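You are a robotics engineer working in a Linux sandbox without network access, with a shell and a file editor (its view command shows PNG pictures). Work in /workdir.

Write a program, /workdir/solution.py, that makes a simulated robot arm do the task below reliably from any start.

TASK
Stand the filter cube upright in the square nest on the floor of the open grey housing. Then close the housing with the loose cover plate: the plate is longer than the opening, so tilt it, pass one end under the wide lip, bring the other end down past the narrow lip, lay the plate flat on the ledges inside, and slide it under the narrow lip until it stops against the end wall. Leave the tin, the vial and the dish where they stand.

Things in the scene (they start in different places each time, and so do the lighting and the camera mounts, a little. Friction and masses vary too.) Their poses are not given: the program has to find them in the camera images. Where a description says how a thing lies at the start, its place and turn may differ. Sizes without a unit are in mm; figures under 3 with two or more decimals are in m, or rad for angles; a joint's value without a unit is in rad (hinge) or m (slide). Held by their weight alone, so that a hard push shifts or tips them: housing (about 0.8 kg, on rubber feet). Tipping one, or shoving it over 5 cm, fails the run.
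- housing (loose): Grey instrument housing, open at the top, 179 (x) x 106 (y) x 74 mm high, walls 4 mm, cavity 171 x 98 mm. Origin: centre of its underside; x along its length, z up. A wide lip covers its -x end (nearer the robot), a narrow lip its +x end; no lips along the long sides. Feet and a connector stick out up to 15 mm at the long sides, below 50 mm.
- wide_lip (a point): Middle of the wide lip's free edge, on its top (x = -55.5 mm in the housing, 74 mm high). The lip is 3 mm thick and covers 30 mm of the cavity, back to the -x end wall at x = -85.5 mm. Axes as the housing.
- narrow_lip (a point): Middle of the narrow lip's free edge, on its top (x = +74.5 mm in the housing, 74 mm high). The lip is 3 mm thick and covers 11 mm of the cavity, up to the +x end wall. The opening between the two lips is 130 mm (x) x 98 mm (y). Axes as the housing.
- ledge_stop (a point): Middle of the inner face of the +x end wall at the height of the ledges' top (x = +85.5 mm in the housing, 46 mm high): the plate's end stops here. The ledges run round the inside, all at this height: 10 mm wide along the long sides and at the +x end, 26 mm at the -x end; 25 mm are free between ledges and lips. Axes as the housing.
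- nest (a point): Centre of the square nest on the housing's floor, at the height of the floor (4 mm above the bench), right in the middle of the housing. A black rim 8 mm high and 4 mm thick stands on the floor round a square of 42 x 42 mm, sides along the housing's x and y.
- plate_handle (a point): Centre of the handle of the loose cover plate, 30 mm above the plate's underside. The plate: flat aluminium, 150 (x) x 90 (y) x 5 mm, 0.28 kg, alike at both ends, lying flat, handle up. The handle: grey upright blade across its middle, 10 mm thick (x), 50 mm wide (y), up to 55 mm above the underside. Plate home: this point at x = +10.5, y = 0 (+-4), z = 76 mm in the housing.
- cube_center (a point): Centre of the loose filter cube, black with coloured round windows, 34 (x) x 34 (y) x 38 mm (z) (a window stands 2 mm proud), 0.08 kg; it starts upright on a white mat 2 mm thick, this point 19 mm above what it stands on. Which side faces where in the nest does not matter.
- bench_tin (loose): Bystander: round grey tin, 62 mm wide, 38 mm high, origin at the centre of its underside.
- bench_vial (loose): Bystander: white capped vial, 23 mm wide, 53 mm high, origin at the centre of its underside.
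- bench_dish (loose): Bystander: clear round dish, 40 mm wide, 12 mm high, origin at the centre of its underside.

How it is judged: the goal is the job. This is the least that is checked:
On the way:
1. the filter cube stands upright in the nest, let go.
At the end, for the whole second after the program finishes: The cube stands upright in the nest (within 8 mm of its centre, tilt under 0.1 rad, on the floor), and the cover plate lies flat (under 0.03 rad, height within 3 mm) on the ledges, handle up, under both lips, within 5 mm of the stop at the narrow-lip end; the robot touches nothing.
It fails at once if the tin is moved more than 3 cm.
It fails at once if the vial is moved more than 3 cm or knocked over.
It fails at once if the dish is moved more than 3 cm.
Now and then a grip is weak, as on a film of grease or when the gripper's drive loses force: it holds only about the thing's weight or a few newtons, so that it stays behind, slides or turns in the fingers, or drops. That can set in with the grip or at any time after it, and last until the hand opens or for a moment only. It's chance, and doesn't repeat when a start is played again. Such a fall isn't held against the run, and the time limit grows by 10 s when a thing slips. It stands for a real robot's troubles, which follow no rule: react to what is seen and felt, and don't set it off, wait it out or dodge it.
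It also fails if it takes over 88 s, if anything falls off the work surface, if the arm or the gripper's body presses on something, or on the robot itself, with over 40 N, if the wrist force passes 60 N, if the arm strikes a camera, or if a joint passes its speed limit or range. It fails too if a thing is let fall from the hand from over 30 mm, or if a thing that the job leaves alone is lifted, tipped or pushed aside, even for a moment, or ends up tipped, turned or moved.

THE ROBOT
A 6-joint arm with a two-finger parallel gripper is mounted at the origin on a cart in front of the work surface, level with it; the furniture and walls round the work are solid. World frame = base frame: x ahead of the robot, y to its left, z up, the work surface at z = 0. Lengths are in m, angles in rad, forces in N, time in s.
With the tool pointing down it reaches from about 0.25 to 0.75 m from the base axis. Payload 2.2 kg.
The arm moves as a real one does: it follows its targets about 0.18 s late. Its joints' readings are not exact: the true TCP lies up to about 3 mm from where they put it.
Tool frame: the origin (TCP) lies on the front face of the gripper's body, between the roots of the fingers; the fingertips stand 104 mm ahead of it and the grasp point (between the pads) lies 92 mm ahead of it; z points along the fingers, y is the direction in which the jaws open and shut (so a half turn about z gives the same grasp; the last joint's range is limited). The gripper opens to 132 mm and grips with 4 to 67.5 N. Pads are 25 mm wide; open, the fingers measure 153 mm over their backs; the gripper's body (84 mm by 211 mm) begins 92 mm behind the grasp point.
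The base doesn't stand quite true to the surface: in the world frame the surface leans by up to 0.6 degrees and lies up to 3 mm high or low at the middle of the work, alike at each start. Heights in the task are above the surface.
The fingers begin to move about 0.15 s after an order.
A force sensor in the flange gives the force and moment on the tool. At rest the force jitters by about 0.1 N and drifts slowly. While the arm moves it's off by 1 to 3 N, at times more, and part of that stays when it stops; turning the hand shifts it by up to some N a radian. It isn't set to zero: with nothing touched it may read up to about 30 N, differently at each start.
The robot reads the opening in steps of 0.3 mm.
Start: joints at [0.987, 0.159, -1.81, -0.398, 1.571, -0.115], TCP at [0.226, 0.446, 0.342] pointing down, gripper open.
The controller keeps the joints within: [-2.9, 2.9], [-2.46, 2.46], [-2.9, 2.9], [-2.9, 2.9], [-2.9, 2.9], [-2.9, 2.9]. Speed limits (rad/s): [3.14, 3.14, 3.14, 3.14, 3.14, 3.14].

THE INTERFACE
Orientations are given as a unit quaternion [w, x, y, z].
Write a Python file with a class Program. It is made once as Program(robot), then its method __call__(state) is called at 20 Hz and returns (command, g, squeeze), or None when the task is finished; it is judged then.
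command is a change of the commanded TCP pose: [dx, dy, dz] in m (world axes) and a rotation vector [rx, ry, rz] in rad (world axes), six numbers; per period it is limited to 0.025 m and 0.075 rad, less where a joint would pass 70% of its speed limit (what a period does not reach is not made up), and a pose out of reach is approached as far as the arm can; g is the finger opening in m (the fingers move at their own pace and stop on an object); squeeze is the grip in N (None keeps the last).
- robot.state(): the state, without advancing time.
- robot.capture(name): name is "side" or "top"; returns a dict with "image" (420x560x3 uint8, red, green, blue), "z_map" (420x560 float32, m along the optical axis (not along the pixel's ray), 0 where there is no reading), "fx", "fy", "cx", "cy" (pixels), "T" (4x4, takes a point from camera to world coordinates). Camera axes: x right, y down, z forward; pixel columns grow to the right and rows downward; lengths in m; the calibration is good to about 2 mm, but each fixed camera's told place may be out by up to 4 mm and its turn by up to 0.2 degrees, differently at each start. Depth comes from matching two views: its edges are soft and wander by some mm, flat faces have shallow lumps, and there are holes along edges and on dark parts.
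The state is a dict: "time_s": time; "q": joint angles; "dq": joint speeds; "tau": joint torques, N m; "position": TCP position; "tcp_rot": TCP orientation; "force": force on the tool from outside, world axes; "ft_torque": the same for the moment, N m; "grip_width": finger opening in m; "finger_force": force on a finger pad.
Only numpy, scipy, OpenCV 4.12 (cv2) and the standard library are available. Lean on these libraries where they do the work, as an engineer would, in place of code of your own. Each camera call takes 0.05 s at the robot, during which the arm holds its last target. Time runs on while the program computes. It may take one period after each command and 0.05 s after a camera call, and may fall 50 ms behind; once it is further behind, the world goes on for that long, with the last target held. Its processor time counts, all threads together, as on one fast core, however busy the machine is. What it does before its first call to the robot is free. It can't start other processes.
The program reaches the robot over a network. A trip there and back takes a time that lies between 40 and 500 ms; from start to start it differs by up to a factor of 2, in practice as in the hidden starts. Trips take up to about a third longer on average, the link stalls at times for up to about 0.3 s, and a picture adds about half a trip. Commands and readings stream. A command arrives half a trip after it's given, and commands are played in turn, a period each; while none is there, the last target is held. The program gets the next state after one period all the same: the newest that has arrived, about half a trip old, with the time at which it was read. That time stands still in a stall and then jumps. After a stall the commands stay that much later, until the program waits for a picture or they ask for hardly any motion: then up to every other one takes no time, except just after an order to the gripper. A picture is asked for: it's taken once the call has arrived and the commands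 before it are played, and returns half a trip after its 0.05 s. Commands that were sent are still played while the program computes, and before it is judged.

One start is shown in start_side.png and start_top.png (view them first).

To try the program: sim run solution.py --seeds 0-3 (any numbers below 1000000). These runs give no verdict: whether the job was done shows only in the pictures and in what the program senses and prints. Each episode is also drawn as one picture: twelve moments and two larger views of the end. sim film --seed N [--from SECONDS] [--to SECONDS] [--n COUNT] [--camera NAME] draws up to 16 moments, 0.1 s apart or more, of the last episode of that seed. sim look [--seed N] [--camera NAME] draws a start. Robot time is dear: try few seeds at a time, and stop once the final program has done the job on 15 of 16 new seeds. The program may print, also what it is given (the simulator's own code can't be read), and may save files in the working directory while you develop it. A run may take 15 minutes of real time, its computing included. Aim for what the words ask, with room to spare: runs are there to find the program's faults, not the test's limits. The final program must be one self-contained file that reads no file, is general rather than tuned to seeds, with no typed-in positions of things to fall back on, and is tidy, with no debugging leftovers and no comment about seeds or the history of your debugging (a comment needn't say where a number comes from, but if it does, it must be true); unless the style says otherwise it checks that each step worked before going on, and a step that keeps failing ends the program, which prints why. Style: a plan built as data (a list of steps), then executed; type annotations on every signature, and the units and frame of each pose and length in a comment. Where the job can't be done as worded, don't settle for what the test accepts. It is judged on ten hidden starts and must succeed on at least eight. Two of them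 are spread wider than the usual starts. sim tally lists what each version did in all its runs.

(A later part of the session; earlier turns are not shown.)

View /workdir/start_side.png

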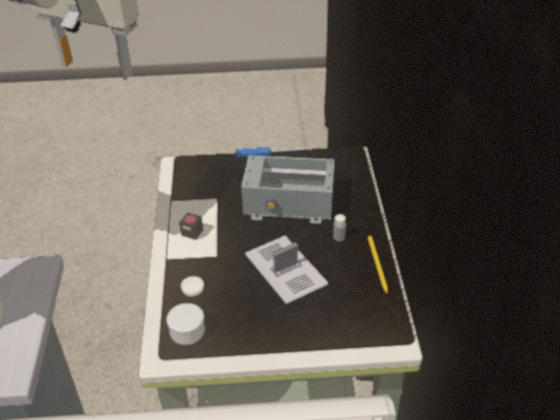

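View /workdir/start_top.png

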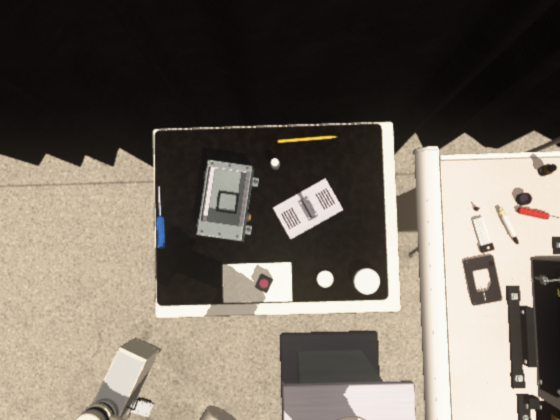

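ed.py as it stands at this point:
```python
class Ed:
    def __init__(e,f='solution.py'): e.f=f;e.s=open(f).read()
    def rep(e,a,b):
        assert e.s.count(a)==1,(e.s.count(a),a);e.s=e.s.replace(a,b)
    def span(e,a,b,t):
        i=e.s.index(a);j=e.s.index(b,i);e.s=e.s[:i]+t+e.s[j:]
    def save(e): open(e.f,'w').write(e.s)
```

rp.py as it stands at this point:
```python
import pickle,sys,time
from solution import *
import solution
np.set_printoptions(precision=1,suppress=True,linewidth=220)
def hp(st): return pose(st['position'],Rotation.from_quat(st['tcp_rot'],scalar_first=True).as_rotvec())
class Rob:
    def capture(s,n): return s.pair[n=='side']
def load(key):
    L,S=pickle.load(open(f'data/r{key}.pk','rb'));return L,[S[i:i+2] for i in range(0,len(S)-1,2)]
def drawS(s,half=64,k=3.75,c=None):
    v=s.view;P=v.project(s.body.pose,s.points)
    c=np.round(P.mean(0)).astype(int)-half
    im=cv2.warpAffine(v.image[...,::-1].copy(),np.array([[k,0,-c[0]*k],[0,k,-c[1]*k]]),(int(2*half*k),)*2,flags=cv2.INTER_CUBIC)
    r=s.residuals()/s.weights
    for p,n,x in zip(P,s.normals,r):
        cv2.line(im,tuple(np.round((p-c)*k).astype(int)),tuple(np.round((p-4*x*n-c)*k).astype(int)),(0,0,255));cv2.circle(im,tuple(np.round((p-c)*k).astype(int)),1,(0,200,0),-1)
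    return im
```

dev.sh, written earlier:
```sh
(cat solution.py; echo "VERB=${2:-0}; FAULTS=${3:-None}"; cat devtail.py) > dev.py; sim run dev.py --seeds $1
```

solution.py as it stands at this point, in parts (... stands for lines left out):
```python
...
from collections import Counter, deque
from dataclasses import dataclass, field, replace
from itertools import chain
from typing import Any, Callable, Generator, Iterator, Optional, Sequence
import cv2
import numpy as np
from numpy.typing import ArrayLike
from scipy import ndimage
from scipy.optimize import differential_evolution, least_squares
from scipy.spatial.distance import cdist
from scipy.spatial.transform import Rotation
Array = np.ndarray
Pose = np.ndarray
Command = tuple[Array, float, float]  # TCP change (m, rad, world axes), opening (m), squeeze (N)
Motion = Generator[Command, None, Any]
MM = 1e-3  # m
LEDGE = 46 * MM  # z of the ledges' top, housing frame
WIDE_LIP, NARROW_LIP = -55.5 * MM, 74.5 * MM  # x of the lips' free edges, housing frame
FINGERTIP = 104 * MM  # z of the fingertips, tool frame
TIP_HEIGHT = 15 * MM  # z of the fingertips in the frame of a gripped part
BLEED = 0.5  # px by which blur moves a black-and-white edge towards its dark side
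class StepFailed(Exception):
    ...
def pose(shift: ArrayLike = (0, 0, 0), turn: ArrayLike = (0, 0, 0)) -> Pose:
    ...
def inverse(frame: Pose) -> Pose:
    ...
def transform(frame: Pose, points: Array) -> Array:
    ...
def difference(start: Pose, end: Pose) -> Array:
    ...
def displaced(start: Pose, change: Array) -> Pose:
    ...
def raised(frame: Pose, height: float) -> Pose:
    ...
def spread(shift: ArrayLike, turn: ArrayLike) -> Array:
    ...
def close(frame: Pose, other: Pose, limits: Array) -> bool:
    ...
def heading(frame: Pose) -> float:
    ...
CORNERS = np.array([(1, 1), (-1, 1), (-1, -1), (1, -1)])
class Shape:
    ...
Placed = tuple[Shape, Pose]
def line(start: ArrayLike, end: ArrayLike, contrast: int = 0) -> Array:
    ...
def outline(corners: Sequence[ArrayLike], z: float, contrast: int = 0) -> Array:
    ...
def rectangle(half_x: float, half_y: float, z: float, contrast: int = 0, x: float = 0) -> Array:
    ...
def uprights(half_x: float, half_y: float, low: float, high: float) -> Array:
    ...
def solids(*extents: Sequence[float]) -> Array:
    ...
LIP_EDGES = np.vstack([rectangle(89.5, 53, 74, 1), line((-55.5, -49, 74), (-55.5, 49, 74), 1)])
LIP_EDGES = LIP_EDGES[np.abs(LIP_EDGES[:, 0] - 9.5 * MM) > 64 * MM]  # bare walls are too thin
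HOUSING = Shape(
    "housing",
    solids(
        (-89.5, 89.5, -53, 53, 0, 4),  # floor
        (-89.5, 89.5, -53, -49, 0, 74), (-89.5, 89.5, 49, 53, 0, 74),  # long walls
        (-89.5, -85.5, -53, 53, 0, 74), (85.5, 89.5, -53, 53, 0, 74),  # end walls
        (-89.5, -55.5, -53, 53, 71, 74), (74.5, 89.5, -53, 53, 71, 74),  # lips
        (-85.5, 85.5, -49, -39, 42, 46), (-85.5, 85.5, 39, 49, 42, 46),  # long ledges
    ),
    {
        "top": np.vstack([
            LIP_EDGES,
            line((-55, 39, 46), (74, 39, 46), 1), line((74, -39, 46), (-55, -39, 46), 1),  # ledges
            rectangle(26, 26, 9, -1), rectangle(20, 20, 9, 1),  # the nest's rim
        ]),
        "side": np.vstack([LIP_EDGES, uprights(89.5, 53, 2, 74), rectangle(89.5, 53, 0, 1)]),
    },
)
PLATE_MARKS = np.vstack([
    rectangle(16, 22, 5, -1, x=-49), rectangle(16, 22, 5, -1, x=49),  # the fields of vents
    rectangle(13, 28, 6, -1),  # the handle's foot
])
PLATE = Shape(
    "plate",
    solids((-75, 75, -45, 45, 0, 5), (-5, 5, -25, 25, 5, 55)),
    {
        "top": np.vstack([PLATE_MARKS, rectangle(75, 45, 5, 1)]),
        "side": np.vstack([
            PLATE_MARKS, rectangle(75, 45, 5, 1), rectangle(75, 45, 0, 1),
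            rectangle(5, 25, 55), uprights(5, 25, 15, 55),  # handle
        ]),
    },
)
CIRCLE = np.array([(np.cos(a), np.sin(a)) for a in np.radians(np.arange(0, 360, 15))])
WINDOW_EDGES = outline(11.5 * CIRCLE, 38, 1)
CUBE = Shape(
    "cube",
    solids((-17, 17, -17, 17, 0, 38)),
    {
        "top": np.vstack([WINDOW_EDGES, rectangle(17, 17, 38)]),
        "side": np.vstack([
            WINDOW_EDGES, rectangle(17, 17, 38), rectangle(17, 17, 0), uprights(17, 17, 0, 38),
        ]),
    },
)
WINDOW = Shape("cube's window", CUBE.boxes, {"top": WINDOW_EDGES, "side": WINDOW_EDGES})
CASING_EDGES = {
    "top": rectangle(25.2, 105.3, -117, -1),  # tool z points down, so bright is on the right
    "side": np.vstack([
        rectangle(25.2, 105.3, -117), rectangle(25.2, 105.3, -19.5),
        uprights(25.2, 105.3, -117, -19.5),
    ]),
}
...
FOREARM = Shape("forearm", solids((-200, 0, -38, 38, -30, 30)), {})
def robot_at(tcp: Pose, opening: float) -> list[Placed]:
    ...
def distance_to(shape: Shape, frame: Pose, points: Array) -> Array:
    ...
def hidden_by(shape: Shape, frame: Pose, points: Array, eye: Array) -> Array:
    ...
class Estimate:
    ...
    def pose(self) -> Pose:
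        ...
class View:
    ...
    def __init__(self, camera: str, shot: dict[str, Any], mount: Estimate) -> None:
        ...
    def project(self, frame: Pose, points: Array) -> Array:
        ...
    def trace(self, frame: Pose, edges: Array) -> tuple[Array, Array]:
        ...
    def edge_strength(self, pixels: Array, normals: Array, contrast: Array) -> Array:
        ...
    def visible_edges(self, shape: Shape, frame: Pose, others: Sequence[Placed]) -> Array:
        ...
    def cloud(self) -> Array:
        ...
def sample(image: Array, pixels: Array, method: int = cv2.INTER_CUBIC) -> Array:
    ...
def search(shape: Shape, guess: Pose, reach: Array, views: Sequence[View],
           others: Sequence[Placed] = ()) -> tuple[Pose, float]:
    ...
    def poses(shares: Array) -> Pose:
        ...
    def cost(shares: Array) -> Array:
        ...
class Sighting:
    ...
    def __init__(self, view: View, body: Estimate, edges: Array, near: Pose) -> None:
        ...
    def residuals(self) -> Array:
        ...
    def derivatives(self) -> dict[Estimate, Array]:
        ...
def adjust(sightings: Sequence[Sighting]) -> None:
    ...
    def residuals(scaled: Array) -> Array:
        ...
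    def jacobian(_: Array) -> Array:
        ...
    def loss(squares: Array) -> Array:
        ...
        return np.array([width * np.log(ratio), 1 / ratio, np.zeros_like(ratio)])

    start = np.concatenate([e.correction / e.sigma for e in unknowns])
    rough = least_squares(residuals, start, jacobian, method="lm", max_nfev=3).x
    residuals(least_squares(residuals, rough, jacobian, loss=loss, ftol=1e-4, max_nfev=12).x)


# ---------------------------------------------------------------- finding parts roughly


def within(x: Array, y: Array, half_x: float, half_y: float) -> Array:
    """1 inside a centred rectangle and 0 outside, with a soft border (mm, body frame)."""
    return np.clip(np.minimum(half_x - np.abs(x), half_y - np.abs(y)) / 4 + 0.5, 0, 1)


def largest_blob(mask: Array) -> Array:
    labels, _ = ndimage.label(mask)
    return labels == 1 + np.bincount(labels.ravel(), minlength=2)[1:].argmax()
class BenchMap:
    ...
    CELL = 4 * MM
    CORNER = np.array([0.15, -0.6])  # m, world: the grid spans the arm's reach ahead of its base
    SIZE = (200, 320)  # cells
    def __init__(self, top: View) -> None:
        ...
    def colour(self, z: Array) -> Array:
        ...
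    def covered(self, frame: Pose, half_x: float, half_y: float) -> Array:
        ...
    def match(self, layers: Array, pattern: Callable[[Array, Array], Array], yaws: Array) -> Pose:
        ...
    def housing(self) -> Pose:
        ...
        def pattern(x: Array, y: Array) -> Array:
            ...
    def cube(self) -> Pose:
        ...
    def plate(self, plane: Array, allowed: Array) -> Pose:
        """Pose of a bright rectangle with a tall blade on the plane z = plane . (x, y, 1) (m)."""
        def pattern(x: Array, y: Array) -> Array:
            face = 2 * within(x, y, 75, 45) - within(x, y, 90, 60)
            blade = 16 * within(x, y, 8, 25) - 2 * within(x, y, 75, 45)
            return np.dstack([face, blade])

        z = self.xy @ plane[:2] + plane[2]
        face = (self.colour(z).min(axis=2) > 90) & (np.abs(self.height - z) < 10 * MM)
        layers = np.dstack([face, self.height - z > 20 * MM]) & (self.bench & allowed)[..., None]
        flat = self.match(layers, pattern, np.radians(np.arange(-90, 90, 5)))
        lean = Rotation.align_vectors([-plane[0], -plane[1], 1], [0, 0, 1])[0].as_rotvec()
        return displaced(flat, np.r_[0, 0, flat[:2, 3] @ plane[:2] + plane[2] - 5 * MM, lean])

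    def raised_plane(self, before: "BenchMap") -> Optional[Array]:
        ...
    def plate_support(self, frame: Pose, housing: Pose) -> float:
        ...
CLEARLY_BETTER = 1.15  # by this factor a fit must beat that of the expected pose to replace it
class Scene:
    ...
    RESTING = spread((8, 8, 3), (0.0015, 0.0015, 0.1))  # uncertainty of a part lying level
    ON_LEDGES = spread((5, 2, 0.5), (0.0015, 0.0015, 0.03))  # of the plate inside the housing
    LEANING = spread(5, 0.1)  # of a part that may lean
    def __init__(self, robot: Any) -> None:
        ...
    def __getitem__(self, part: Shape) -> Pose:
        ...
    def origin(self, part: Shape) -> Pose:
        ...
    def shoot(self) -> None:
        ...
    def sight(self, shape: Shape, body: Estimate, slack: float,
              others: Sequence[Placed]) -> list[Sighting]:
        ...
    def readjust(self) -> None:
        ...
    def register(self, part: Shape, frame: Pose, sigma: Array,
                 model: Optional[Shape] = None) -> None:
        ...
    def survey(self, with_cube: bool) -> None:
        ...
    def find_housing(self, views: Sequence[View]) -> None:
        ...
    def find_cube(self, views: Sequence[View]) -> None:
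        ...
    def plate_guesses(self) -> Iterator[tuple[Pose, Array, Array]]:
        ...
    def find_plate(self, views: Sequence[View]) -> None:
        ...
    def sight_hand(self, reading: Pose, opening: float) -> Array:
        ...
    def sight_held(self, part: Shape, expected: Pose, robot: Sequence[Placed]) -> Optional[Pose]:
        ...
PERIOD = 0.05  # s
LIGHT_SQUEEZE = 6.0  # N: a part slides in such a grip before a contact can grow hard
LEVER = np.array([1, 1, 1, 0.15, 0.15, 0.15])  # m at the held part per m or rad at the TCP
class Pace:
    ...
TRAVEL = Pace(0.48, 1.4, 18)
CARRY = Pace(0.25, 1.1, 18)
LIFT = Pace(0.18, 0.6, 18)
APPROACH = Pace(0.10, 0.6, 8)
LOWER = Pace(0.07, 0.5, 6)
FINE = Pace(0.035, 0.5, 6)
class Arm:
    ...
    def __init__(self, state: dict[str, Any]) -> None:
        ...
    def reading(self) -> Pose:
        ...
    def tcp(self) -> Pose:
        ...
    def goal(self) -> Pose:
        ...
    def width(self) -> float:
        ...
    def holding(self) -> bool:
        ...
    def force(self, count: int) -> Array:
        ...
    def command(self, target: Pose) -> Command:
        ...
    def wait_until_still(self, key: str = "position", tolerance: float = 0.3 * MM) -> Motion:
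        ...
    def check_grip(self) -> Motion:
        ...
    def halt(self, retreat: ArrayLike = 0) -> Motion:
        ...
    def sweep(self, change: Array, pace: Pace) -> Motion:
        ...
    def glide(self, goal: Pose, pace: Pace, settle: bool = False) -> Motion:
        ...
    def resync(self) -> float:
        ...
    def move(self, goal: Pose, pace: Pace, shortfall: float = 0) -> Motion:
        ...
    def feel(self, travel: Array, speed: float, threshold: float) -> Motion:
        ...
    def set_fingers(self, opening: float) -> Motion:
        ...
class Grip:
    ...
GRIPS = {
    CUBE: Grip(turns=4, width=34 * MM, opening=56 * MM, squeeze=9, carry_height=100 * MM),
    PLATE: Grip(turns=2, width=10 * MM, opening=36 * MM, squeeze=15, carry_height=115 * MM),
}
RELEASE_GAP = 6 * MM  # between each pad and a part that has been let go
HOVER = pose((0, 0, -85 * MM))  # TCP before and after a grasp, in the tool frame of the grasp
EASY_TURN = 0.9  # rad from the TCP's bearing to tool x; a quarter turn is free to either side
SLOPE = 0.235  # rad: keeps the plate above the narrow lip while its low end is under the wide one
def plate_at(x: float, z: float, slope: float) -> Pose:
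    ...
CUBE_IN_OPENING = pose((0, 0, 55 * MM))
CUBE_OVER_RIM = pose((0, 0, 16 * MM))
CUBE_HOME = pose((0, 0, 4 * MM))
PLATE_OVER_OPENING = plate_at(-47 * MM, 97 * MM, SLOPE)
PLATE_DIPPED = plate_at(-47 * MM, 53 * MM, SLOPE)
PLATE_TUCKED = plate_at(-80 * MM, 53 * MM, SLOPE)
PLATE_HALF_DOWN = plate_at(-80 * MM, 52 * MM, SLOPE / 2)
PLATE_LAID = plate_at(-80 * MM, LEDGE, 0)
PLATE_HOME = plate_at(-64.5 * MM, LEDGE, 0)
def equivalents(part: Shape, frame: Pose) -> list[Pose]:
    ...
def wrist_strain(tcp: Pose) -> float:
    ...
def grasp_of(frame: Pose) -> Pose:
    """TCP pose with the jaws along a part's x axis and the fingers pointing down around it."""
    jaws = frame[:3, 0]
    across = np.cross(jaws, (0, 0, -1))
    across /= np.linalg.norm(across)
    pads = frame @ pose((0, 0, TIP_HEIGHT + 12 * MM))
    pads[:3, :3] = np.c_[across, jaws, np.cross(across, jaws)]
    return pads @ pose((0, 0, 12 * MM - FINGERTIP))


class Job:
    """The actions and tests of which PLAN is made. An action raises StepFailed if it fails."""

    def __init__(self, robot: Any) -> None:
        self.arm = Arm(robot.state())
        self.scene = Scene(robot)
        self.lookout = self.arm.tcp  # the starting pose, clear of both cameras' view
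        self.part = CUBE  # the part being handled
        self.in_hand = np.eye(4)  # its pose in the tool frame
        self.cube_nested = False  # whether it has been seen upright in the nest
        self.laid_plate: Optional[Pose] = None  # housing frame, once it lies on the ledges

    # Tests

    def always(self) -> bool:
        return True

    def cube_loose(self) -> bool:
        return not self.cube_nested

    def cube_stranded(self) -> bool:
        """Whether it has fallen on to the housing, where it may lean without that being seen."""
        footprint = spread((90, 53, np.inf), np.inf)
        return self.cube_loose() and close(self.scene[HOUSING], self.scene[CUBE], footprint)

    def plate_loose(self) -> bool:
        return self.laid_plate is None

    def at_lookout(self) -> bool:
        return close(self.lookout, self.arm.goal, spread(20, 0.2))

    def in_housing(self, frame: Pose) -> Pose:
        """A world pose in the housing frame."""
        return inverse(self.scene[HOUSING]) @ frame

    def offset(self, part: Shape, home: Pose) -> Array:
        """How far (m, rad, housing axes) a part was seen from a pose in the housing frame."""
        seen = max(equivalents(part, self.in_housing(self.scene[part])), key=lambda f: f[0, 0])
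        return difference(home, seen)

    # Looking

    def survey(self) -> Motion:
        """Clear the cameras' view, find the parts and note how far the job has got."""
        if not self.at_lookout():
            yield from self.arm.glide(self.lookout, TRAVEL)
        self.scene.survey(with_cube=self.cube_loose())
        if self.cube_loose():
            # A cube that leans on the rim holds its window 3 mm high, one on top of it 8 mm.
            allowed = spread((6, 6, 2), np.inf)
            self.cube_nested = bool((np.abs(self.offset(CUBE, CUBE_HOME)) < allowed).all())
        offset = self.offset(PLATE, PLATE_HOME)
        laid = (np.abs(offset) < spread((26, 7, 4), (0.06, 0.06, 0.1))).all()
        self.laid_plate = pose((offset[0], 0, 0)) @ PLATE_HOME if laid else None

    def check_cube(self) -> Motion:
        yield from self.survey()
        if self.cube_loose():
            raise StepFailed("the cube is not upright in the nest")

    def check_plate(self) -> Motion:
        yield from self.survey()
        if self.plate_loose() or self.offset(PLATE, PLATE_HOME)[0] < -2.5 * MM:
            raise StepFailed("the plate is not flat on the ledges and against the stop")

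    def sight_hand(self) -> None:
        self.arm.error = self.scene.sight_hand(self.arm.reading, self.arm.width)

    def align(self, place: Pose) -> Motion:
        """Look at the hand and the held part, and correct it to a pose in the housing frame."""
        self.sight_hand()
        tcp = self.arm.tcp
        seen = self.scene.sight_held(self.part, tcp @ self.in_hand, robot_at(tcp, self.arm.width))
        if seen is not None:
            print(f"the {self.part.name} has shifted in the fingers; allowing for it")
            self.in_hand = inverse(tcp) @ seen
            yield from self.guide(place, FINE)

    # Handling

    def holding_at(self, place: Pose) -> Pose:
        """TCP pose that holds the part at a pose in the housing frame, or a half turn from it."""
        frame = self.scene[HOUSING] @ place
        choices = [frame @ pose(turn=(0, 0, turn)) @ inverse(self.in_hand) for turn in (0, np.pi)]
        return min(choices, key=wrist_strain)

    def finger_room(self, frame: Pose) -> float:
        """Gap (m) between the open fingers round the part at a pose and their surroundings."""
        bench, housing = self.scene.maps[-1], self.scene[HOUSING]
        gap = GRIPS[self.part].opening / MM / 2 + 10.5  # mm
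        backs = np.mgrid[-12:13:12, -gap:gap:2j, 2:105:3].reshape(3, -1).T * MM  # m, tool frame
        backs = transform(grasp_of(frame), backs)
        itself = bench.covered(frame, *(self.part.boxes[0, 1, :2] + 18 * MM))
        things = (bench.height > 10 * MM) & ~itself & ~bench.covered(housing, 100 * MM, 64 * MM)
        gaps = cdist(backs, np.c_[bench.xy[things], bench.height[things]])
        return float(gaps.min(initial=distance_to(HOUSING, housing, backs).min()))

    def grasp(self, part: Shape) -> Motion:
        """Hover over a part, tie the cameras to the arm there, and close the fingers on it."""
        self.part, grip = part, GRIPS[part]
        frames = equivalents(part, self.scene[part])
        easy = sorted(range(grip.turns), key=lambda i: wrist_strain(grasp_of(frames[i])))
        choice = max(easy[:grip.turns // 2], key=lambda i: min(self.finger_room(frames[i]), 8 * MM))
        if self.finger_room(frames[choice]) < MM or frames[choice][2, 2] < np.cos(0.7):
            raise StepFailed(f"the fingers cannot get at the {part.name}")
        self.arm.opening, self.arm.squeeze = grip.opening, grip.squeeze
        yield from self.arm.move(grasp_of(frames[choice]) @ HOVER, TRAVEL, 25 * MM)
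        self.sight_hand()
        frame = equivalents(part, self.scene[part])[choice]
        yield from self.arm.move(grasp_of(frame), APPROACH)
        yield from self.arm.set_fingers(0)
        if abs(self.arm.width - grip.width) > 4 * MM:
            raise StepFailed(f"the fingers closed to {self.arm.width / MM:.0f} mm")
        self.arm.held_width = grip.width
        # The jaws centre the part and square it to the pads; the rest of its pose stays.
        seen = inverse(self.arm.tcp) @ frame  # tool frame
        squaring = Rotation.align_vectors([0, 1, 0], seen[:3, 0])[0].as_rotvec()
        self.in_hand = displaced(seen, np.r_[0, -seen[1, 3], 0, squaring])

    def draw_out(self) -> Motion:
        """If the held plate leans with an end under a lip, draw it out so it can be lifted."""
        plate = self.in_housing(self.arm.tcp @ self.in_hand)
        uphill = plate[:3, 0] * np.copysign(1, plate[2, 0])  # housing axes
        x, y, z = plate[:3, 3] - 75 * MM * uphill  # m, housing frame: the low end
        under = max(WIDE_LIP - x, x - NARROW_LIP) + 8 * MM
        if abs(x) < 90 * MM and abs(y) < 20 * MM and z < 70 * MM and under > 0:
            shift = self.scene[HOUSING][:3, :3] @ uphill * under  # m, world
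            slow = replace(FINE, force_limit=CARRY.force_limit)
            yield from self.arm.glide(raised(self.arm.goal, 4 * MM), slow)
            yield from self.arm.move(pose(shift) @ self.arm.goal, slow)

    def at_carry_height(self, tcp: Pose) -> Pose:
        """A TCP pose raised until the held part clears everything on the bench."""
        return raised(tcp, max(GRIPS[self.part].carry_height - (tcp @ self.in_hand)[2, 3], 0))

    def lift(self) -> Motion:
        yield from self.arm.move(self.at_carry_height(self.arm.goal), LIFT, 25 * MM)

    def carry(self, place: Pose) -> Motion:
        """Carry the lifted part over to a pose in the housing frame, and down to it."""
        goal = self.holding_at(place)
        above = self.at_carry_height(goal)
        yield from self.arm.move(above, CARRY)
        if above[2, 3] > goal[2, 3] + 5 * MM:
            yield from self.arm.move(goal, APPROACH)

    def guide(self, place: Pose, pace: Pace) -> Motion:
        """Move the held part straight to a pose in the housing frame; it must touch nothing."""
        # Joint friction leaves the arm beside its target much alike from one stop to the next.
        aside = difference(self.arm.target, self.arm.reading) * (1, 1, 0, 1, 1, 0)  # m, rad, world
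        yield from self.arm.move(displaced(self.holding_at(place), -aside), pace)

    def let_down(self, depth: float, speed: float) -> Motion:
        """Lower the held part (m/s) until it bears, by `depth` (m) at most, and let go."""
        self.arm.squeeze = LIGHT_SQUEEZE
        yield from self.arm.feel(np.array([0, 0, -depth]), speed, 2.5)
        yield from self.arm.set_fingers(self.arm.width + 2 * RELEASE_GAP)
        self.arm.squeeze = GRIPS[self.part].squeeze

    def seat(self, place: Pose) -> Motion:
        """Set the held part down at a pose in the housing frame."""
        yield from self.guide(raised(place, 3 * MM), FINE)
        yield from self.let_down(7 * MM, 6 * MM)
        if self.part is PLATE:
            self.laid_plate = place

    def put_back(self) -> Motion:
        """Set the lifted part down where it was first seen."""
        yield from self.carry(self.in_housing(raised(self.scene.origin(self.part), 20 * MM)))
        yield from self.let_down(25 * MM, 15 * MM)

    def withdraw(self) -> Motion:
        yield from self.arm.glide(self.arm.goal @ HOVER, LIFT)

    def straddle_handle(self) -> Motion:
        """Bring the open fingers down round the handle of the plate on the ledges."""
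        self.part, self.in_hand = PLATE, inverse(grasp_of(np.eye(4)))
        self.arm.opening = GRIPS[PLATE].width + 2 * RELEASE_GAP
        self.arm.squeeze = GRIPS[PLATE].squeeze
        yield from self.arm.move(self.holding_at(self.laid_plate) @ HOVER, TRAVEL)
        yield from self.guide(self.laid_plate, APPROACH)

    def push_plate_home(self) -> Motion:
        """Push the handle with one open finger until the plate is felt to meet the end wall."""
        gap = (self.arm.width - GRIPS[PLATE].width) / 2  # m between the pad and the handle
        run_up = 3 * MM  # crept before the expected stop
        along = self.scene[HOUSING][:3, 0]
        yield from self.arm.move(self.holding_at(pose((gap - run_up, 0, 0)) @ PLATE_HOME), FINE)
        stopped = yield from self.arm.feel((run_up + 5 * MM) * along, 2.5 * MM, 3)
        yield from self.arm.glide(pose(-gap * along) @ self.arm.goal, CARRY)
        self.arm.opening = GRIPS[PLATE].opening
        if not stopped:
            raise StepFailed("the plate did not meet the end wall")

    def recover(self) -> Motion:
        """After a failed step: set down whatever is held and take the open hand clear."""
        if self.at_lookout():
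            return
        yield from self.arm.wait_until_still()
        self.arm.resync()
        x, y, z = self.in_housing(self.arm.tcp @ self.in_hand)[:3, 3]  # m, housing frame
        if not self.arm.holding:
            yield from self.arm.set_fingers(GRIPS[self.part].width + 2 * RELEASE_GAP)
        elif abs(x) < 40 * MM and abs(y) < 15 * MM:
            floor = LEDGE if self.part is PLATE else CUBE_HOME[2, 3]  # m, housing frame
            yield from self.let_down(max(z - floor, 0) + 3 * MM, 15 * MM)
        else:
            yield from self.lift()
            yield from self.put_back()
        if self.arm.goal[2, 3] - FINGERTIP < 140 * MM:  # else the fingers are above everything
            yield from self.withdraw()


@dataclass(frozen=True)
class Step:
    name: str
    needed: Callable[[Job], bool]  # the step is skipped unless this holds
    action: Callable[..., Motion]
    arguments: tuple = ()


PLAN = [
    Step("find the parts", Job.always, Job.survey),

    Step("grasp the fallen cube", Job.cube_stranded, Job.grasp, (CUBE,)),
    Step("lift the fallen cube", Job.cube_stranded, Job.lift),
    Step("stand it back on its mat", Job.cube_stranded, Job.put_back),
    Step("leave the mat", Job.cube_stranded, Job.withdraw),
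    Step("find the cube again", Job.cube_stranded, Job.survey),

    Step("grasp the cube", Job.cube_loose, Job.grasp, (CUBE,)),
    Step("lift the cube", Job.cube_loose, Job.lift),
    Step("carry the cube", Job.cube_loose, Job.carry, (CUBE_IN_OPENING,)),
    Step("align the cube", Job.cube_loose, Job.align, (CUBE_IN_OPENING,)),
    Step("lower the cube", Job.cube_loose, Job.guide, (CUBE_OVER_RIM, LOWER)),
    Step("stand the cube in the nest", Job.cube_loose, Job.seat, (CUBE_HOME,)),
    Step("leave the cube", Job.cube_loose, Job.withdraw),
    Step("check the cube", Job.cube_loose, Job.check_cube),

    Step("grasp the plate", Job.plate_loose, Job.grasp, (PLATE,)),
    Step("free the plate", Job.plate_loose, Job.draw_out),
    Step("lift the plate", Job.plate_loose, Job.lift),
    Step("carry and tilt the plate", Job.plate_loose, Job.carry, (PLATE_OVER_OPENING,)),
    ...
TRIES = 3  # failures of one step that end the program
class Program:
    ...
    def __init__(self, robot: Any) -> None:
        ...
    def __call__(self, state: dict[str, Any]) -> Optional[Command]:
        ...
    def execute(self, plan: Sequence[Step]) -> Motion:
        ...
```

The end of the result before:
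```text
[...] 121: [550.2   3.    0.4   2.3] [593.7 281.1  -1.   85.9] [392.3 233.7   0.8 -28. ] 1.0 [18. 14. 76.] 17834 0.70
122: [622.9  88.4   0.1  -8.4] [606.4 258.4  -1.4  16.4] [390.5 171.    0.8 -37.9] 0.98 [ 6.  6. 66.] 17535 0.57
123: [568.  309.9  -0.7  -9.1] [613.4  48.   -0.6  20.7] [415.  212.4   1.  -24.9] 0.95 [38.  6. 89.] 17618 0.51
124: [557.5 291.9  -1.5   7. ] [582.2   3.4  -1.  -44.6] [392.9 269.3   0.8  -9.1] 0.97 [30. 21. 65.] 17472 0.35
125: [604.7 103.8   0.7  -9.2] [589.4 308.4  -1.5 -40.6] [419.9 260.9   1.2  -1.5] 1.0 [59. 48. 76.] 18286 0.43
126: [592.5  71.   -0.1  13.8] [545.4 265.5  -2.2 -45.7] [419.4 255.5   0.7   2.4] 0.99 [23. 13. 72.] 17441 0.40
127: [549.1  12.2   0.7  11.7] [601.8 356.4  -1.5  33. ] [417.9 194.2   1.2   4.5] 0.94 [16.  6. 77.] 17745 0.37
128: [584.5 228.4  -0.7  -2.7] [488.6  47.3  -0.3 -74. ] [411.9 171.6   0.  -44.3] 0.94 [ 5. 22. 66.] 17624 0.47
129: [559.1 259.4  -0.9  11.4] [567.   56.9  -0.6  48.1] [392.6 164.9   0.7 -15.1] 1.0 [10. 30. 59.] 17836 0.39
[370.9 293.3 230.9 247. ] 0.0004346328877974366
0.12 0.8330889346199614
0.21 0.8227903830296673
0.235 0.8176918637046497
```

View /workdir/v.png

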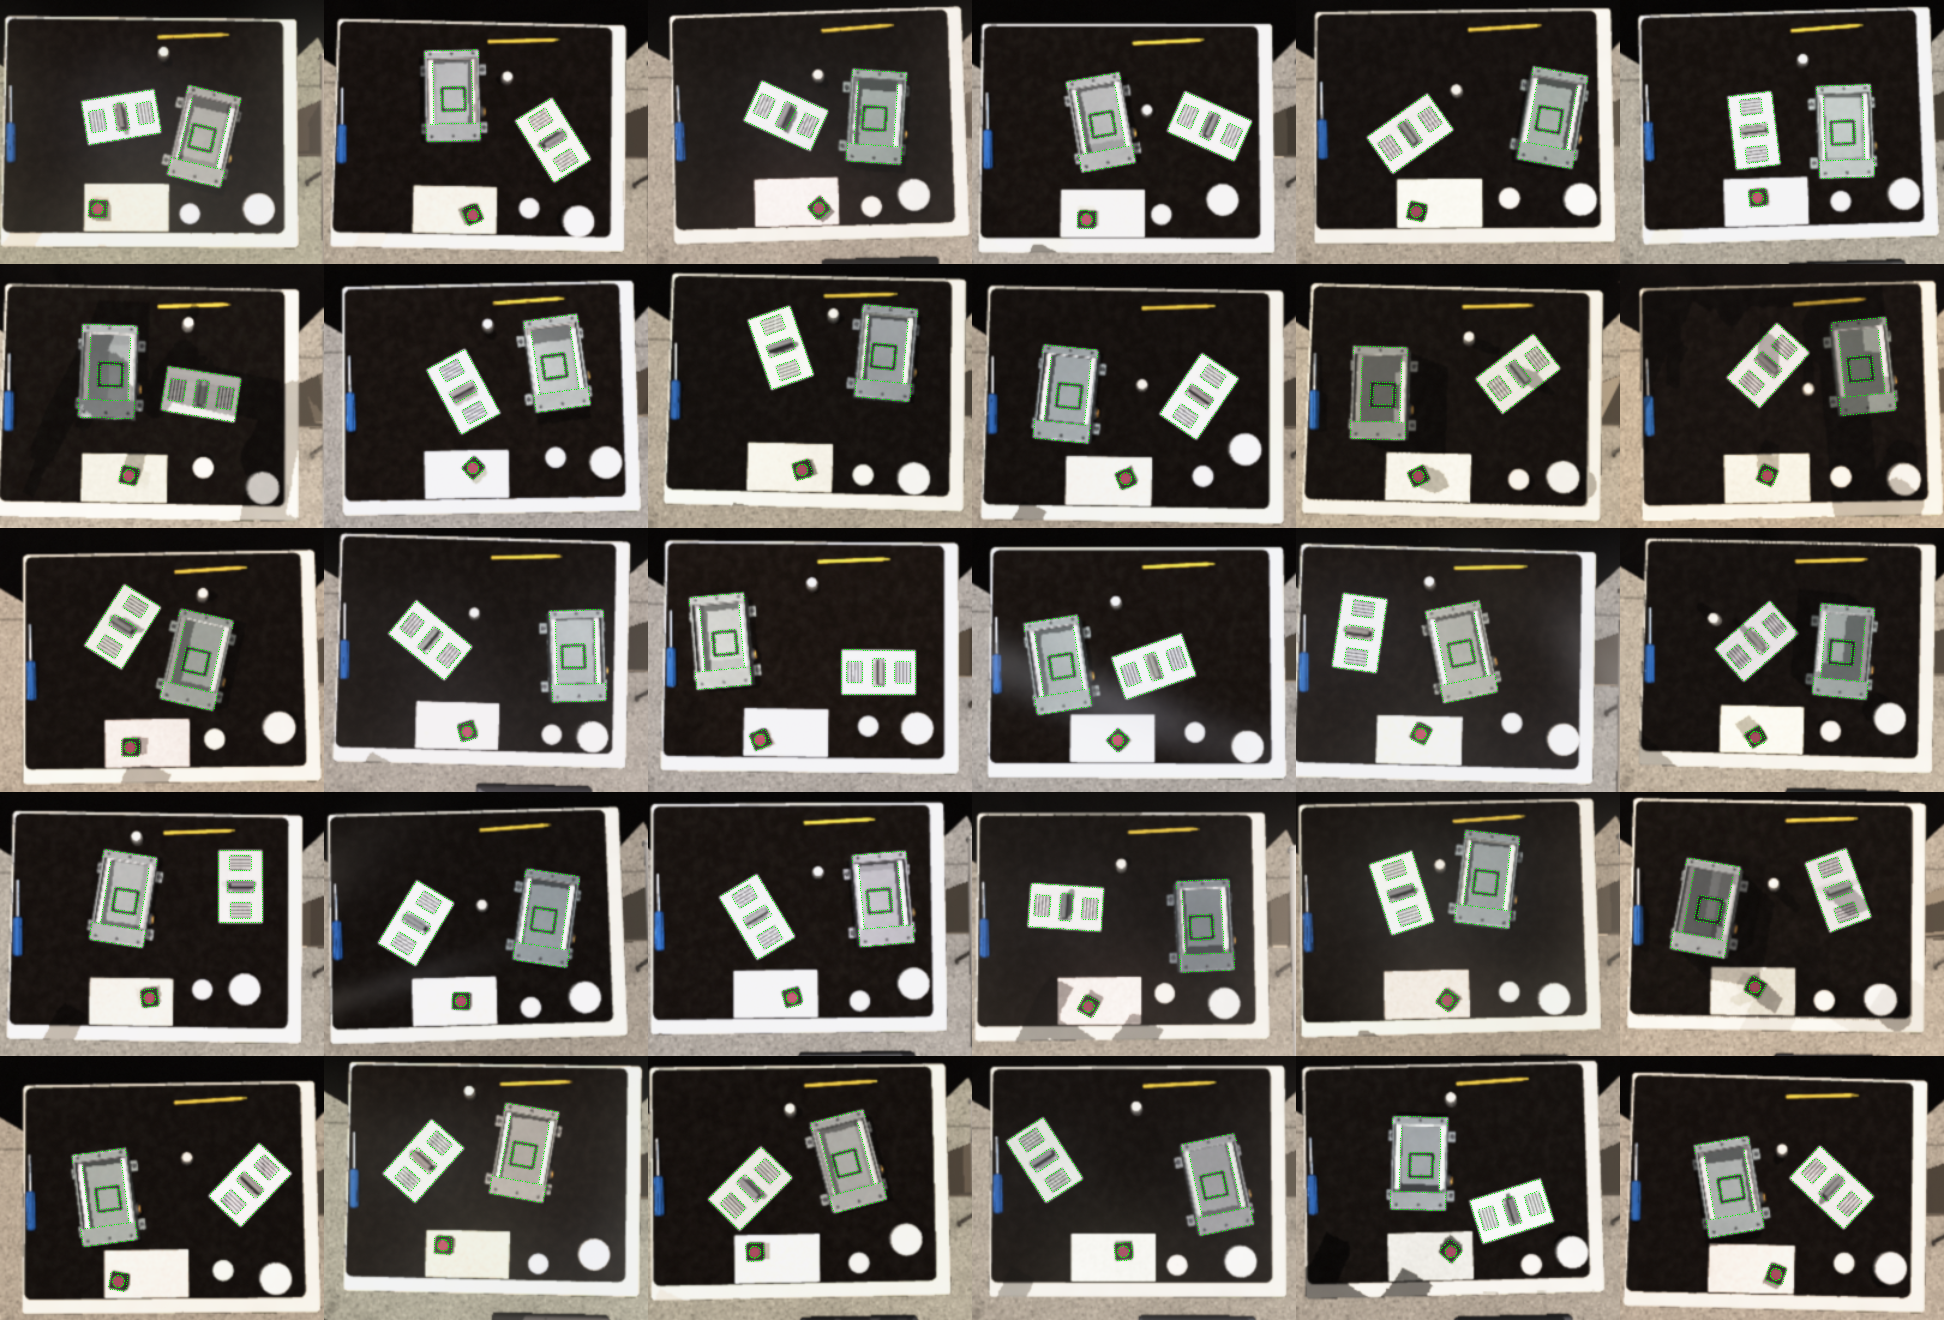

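```bash
cd /workdir; python3 - <<'E'
from ed import Ed
e=Ed()
e.rep("[0, 1, :2] + 18 * MM","[0, 1, :2] + 24 * MM");e.rep("(bench.height > 10 * MM) & ~itself","(bench.height > 20 * MM) & ~itself")
e.rep("min(axis=2) > 90","min(axis=2) > BRIGHT");e.rep("[0] > 80","[0] > BRIGHT")
e.rep("finding parts roughly\n\n","finding parts roughly\n\nBRIGHT = 80  # grey level that parts the plate, even in shadow, from the black bench\n\n")
e.save()
E
OMP_NUM_THREADS=1 python3 t12.py | head -30 | sed 's/.*\] \([01]\.[0-9]* \[.*\]\).*/\1/' | tr '\n' ' '; echo
python3 - <<'E'
import sys;sys.path.insert(0,'.')
from rp import *
for k,n in((501734,'carry the cube'),(503531,'carry the cube'),(485965,'carry and tilt the plate')):
    L=[l for l in load(k)[0] if l['step']==n];print(k,[(i,round(np.linalg.norm(l['target'][:2,3]-L[-1]['target'][:2,3])*1e3)) for i,l in enumerate(L)][10:50:3])
E
```

```text
0.99 [126. 112.  86.] 1.0 [ 87.  61. 108.] 0.98 [87. 69. 74.] 0.99 [55. 86. 90.] 0.98 [ 93. 118.  87.] 0.95 [95. 77. 84.] 0.98 [69. 92. 89.] 0.95 [110. 122.  95.] 1.0 [ 92.  71. 101.] 0.95 [59. 76. 81.] 0.96 [37. 72. 97.] 0.99 [140. 155.  64.] 1.0 [74. 86. 76.] 0.94 [148. 130.  80.] 0.99 [69. 96. 83.] 1.0 [ 75.  44. 101.] 0.97 [ 36.  66. 109.] 1.0 [129. 103.  68.] 1.0 [ 62.  96. 155.] 1.0 [ 99.  94. 101.] 0.98 [120.  93. 132.] 1.0 [125. 119. 109.] 0.98 [86. 86. 69.] 0.95 [67. 42. 96.] 0.97 [ 36.  54. 108.] 1.0 [102. 107. 113.] 0.99 [ 72. 102.  80.] 0.94 [77. 52. 99.] 0.94 [52. 46. 85.] 1.0 [54. 64. 87.] 
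501734 [(10, 121), (13, 84), (16, 49), (19, 21), (22, 4), (25, 0), (28, 0), (31, 0), (34, 0), (37, 0), (40, 0), (43, 0), (46, 0), (49, 0)]
503531 [(10, 192), (13, 173), (16, 150), (19, 127), (22, 103), (25, 79), (28, 57), (31, 37), (34, 21), (37, 9), (40, 1), (43, 0), (46, 0), (49, 0)]
485965 [(10, 176), (13, 154), (16, 130), (19, 105), (22, 80), (25, 57), (28, 36), (31, 19), (34, 6), (37, 0), (40, 0), (43, 0), (46, 0), (49, 0)]
```

```bash
cd /workdir; bash dev.sh 3-6 0 "{501734:('carry the cube',22,6,1),503531:('carry the cube',37,6,1),477300:('pass the narrow lip',6,8,1),485965:('carry and tilt the plate',29,6,1)}"
```

```text
seed 3: ran (18.12 s, 1.43 s of it while the program computed)
  peaks (forces smoothed over 0.04 s; joint_speed as a share of its limit): {'wrist_N': 1.91, 'joint_speed': 0.41}
  printed:
    0.0 find the parts F[0. 0. 0.] H[579.1 288.   -1.1  -0.2   0.   41. ] C[-191.9  -70.2   -2.4    0.1   -0.1   67.8] P[  17.6 -207.8  -44.8    0.2    0.  -131.5]
    6.5 grasp the cube F[1.5 1.7 1.7] [] err[-0.1  0.2  0.1 -0.3  0.1 -0.2] w33.9 ff9.0
    FAULT carry the cube 22 9.5333
    'carry the cube' failed: the part slipped out of the fingers
    13.8 find the parts F[-0.5 -1.6  3.7] H[577.8 291.5  -0.7  -0.1  -0.   40.9] C[-192.1  -70.1   -2.5    0.1   -0.    62.1] P[  17.5 -207.8  -45.3    0.1    0.  -129.5]
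    'find the parts' failed: the cube's top window is not in view: it may lie on its side
    13.8 find the parts F[0. 0. 0.] H[577.8 291.5  -0.7  -0.1  -0.   40.9] C[-192.1  -70.1   -2.5    0.1   -0.    62.1] P[  17.7 -207.4  -45.3    0.1    0.  -127.7]
    'find the parts' failed: the cube's top window is not in view: it may lie on its side
    13.8 find the parts F[0. 0. 0.] H[577.8 291.5  -0.7  -0.1  -0.   40.9] C[-192.1  -70.1   -2.5    0.1   -0.    62.1] P[  17.5 -207.7  -45.3    0.1    0.  -129. ]
    'find the parts' failed: the cube's top window is not in view: it may lie on its side
    giving up: 'find the parts' failed 3 times
    key 501734
seed 4: ran (44.98 s, 1.21 s of it while the program computed)
  peaks (forces smoothed over 0.04 s; joint_speed as a share of its limit): {'wrist_N': 11.61, 'joint_speed': 0.37}
  printed:
    0.0 find the parts F[0. 0. 0.] H[ 577.6   82.3   -1.3    0.1   -0.  -209. ] C[-209.    95.3   -2.8   -0.1   -0.  -372. ] P[ -78.9  190.   -46.4    0.1    0.1 -975.8]
    6.2 grasp the cube F[ 1.7 -0.5 -3.4] [] err[ 0.1  0.   0.1 -0.2 -0.1 -0.7] w34.2 ff8.9
    FAULT carry the cube 37 9.85
    'carry the cube' failed: the part slipped out of the fingers
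    14.9 find the parts F[-0.4 -4.4  2.2] H[ 579.    82.9   -0.6    0.1   -0.  -209.6] C[ -2.   -2.7   0.7  -0.   -0.  -12. ] P[ -78.9  189.9  -46.4    0.1    0.1 -975.9]
    21.4 grasp the plate F[-2.3  1.4  4.4] [] err[-0.1  0.2  0.  -0.3  0.1 -0.7] w9.9 ff15.0
    26.4 align the plate F[0. 0. 0.] [0.57, 0.58, 0.41, 0.18] err[ 0.2  0.3 -0.1 -0.2  0.2 -0.3] w9.9 ff15.0
    30.8 align it under the lip F[0. 0. 0.] [0.58, 0.58, 0.39, 0.18] err[ 0.1  0.3 -0.2 -0.2  0.3 -0.3] w9.9 ff15.0
         feel True [ 1.4  0.1 -2.9] part [-3.2  0.5 46.9]
    36.7 lay the plate on the ledges F[-1.8  0.4 10. ] 
         feel True [ 3.5 -0.5 -0. ] part [17.   0.7 46.8]
    40.3 slide the plate to the stop F[-9.2  1.8  7.1] 
    41.1 leave the plate F[ 9.5 -1.7 -9.2] 
    42.8 check the plate F[2.5 0.5 3.8] H[ 579.    83.7   -0.5    0.1    0.  -210.2] C[ -2.2  -2.8   0.7  -0.   -0.  -11.5] P[-0.   0.7  0.1 -0.   0.1  3.2]
    done: the cube is in the nest and the plate is against its stop
    key 503531
seed 5: ran (54.03 s, 1.41 s of it while the program computed)
  peaks (forces smoothed over 0.04 s; joint_speed as a share of its limit): {'wrist_N': 15.61, 'joint_speed': 0.4}
  printed:
    0.0 find the parts F[0. 0. 0.] H[ 567.4  300.3    0.     0.1   -0.1 -108.8] C[-141.8  -86.7   -3.5   -0.1    0.1   20.2] P[  33.3 -168.2  -46.6    0.    -0.2  316.4]
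    6.2 grasp the cube F[-2.1 -2.9  0.4] [] err[ 0.   0.1  0.  -0.2  0.3 -0.5] w34.4 ff8.8
    11.4 align the cube F[0. 0. 0.] [0.51, 0.51, 0.26] err[-0.1  0.2 -0.3 -0.4  0.  -0.4] w34.4 ff8.8
         feel True [ 0.4  0.2 -4.5] part [0.4 0.3 3.3]
    16.4 stand the cube in the nest F[-3.2 -0.4 10.7] 
    18.7 check the cube F[-4.1  1.2  0.4] H[ 567.6  302.1   -0.3    0.1   -0.1 -109.9] C[ 1.2  1.4 -0.5 -0.  -0.  47.7] P[  33.3 -168.3  -46.4    0.1   -0.2  316.9]
    25.5 grasp the plate F[1.2 1.3 4.1] [] err[ 0.4  0.1  0.2 -0.5  0.7 -0.3] w9.9 ff15.0
    29.6 align the plate F[0. 0. 0.] [0.47, 0.47, 0.37, 0.27] err[-0.4  0.1 -0.1 -0.1 -0.1 -0.3] w9.9 ff15.0
    34.1 align it under the lip F[0. 0. 0.] [0.53, 0.53, 0.38, 0.26] err[-0.3  0.  -0.1 -0.1 -0.2 -0.4] w9.9 ff15.0
    FAULT pass the narrow lip 6 35.0333
    36.0 pass the narrow lip F[0.4 1.3 6.2] 
    'pass the narrow lip' failed: the hand met something on its way
         feel True [ 1.   0.7 -5.9] part [-3.1  2.6 60.8]
    41.3 find the parts F[ 2.8 -1.3 -2.4] H[ 567.5  302.1   -0.2    0.1   -0.  -110.1] C[ 1.2  1.4 -0.4  0.  -0.  47.9] P[-16.4   2.6  -0.5  -0.1  -0.    9.2]
         feel True [ 2.9  0.1 -0. ] part [16.4  0.9 46.9]
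    49.7 slide the plate to the stop F[-7.8  0.9  5.2] 
    50.5 leave the plate F[ 7.9 -0.7 -8.3] 
    51.8 check the plate F[1.7 2.  4.3] H[ 567.5  302.    -0.1    0.1   -0.1 -110.2] C[ 1.2  1.4 -0.5  0.  -0.  48. ] P[-0.2  2.9 -0.4 -0.1  0.   3.3]
    done: the cube is in the nest and the plate is against its stop
    key 477300
seed 6: ran (63.48 s, 1.92 s of it while the program computed)
  peaks (forces smoothed over 0.04 s; joint_speed as a share of its limit): {'wrist_N': 11.53, 'joint_speed': 0.45}
  printed:
    0.0 find the parts F[0. 0. 0.] H[591.8 115.4   0.    0.1  -0.  -60.1] C[-194.   134.7   -1.7   -0.     0.1  570.7] P[  9.9 216.7 -47.7   0.1  -0.1 927.6]
    6.9 grasp the cube F[-3.8  0.7 -0.9] [] err[-0.1  0.   0.1 -0.5  0.5 -0.4] w35.2 ff8.6
    12.4 carry the cube F[ 4.  -0.2  1.3] 
    12.4 align the cube F[0. 0. 0.] [0.56, 0.56, 0.39] err[ 0.1  0.1 -0.4 -0.1  0.4 -0.5] w35.2 ff8.6
         feel True [ 0.7  0.1 -2. ] part [0.6 1.  5.8]
    17.1 stand the cube in the nest F[-2.7 -0.2 10.7] 
    19.7 check the cube F[-1.2  2.5  1.2] H[589.7 116.3   0.4   0.1  -0.  -60.8] C[ 1.8  2.4  0.  -0.  -0.  -7. ] P[  9.8 216.7 -47.8   0.1  -0.  928.5]
    27.1 grasp the plate F[-4.2 -3.7 -2.2] [] err[-0.1  0.1  0.2 -0.8  0.3 -0.5] w9.9 ff15.0
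    FAULT carry and tilt the plate 29 30.4667
    'carry and tilt the plate' failed: the part slipped out of the fingers
    34.9 find the parts F[ 3.2 -1.8 -3.6] H[589.6 116.4   0.5   0.1  -0.  -60.9] C[ 1.8  2.4  0.1 -0.  -0.  -6.9] P[ 20.6  37.   27.6   6.5  -3.9 140.3]
    41.7 grasp the plate F[-3.   2.8 -0.3] [] err[ 0.1  0.  -0.5 -0.2  0.3 -0.1] w9.9 ff15.0
    45.0 align the plate F[0. 0. 0.] [0.62, 0.61, 0.44, 0.26] err[-0.1  0.2 -0.2 -0.   0.2 -0.6] w9.9 ff15.0
    49.4 align it under the lip F[0. 0. 0.] [0.57, 0.57, 0.4, 0.26] err[-0.2  0.  -0.   0.1  0.2 -0.3] w9.9 ff15.0
         feel True [ 1.3  0.1 -4.4] part [-3.2  0.3 45.4]
    55.6 lay the plate on the ledges F[-2.4 -0.8 11. ] 
         feel True [ 3.  -0.3 -0.1] part [16.6  0.4 46.8]
    58.9 slide the plate to the stop F[-9.9  2.4  7.1] 
    59.6 leave the plate F[ 9.6 -1.5 -9.5] 
    61.4 check the plate F[ 3.  -2.4  1.6] H[589.5 116.9  -0.    0.    0.  -61.9] C[ 1.8  2.4  0.1  0.  -0.1 -6. ] P[-0.1  0.9  0.2 -0.  -0.1 -4.7]
    done: the cube is in the nest and the plate is against its stop
    key 485965
seed 3 drawn, picture: /workdir/pics/film_55_3.png
seed 4 drawn, picture: /workdir/pics/film_55_4.png
seed 5 drawn, picture: /workdir/pics/film_55_5.png
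seed 6 drawn, picture: /workdir/pics/film_55_6.png
4 run
```

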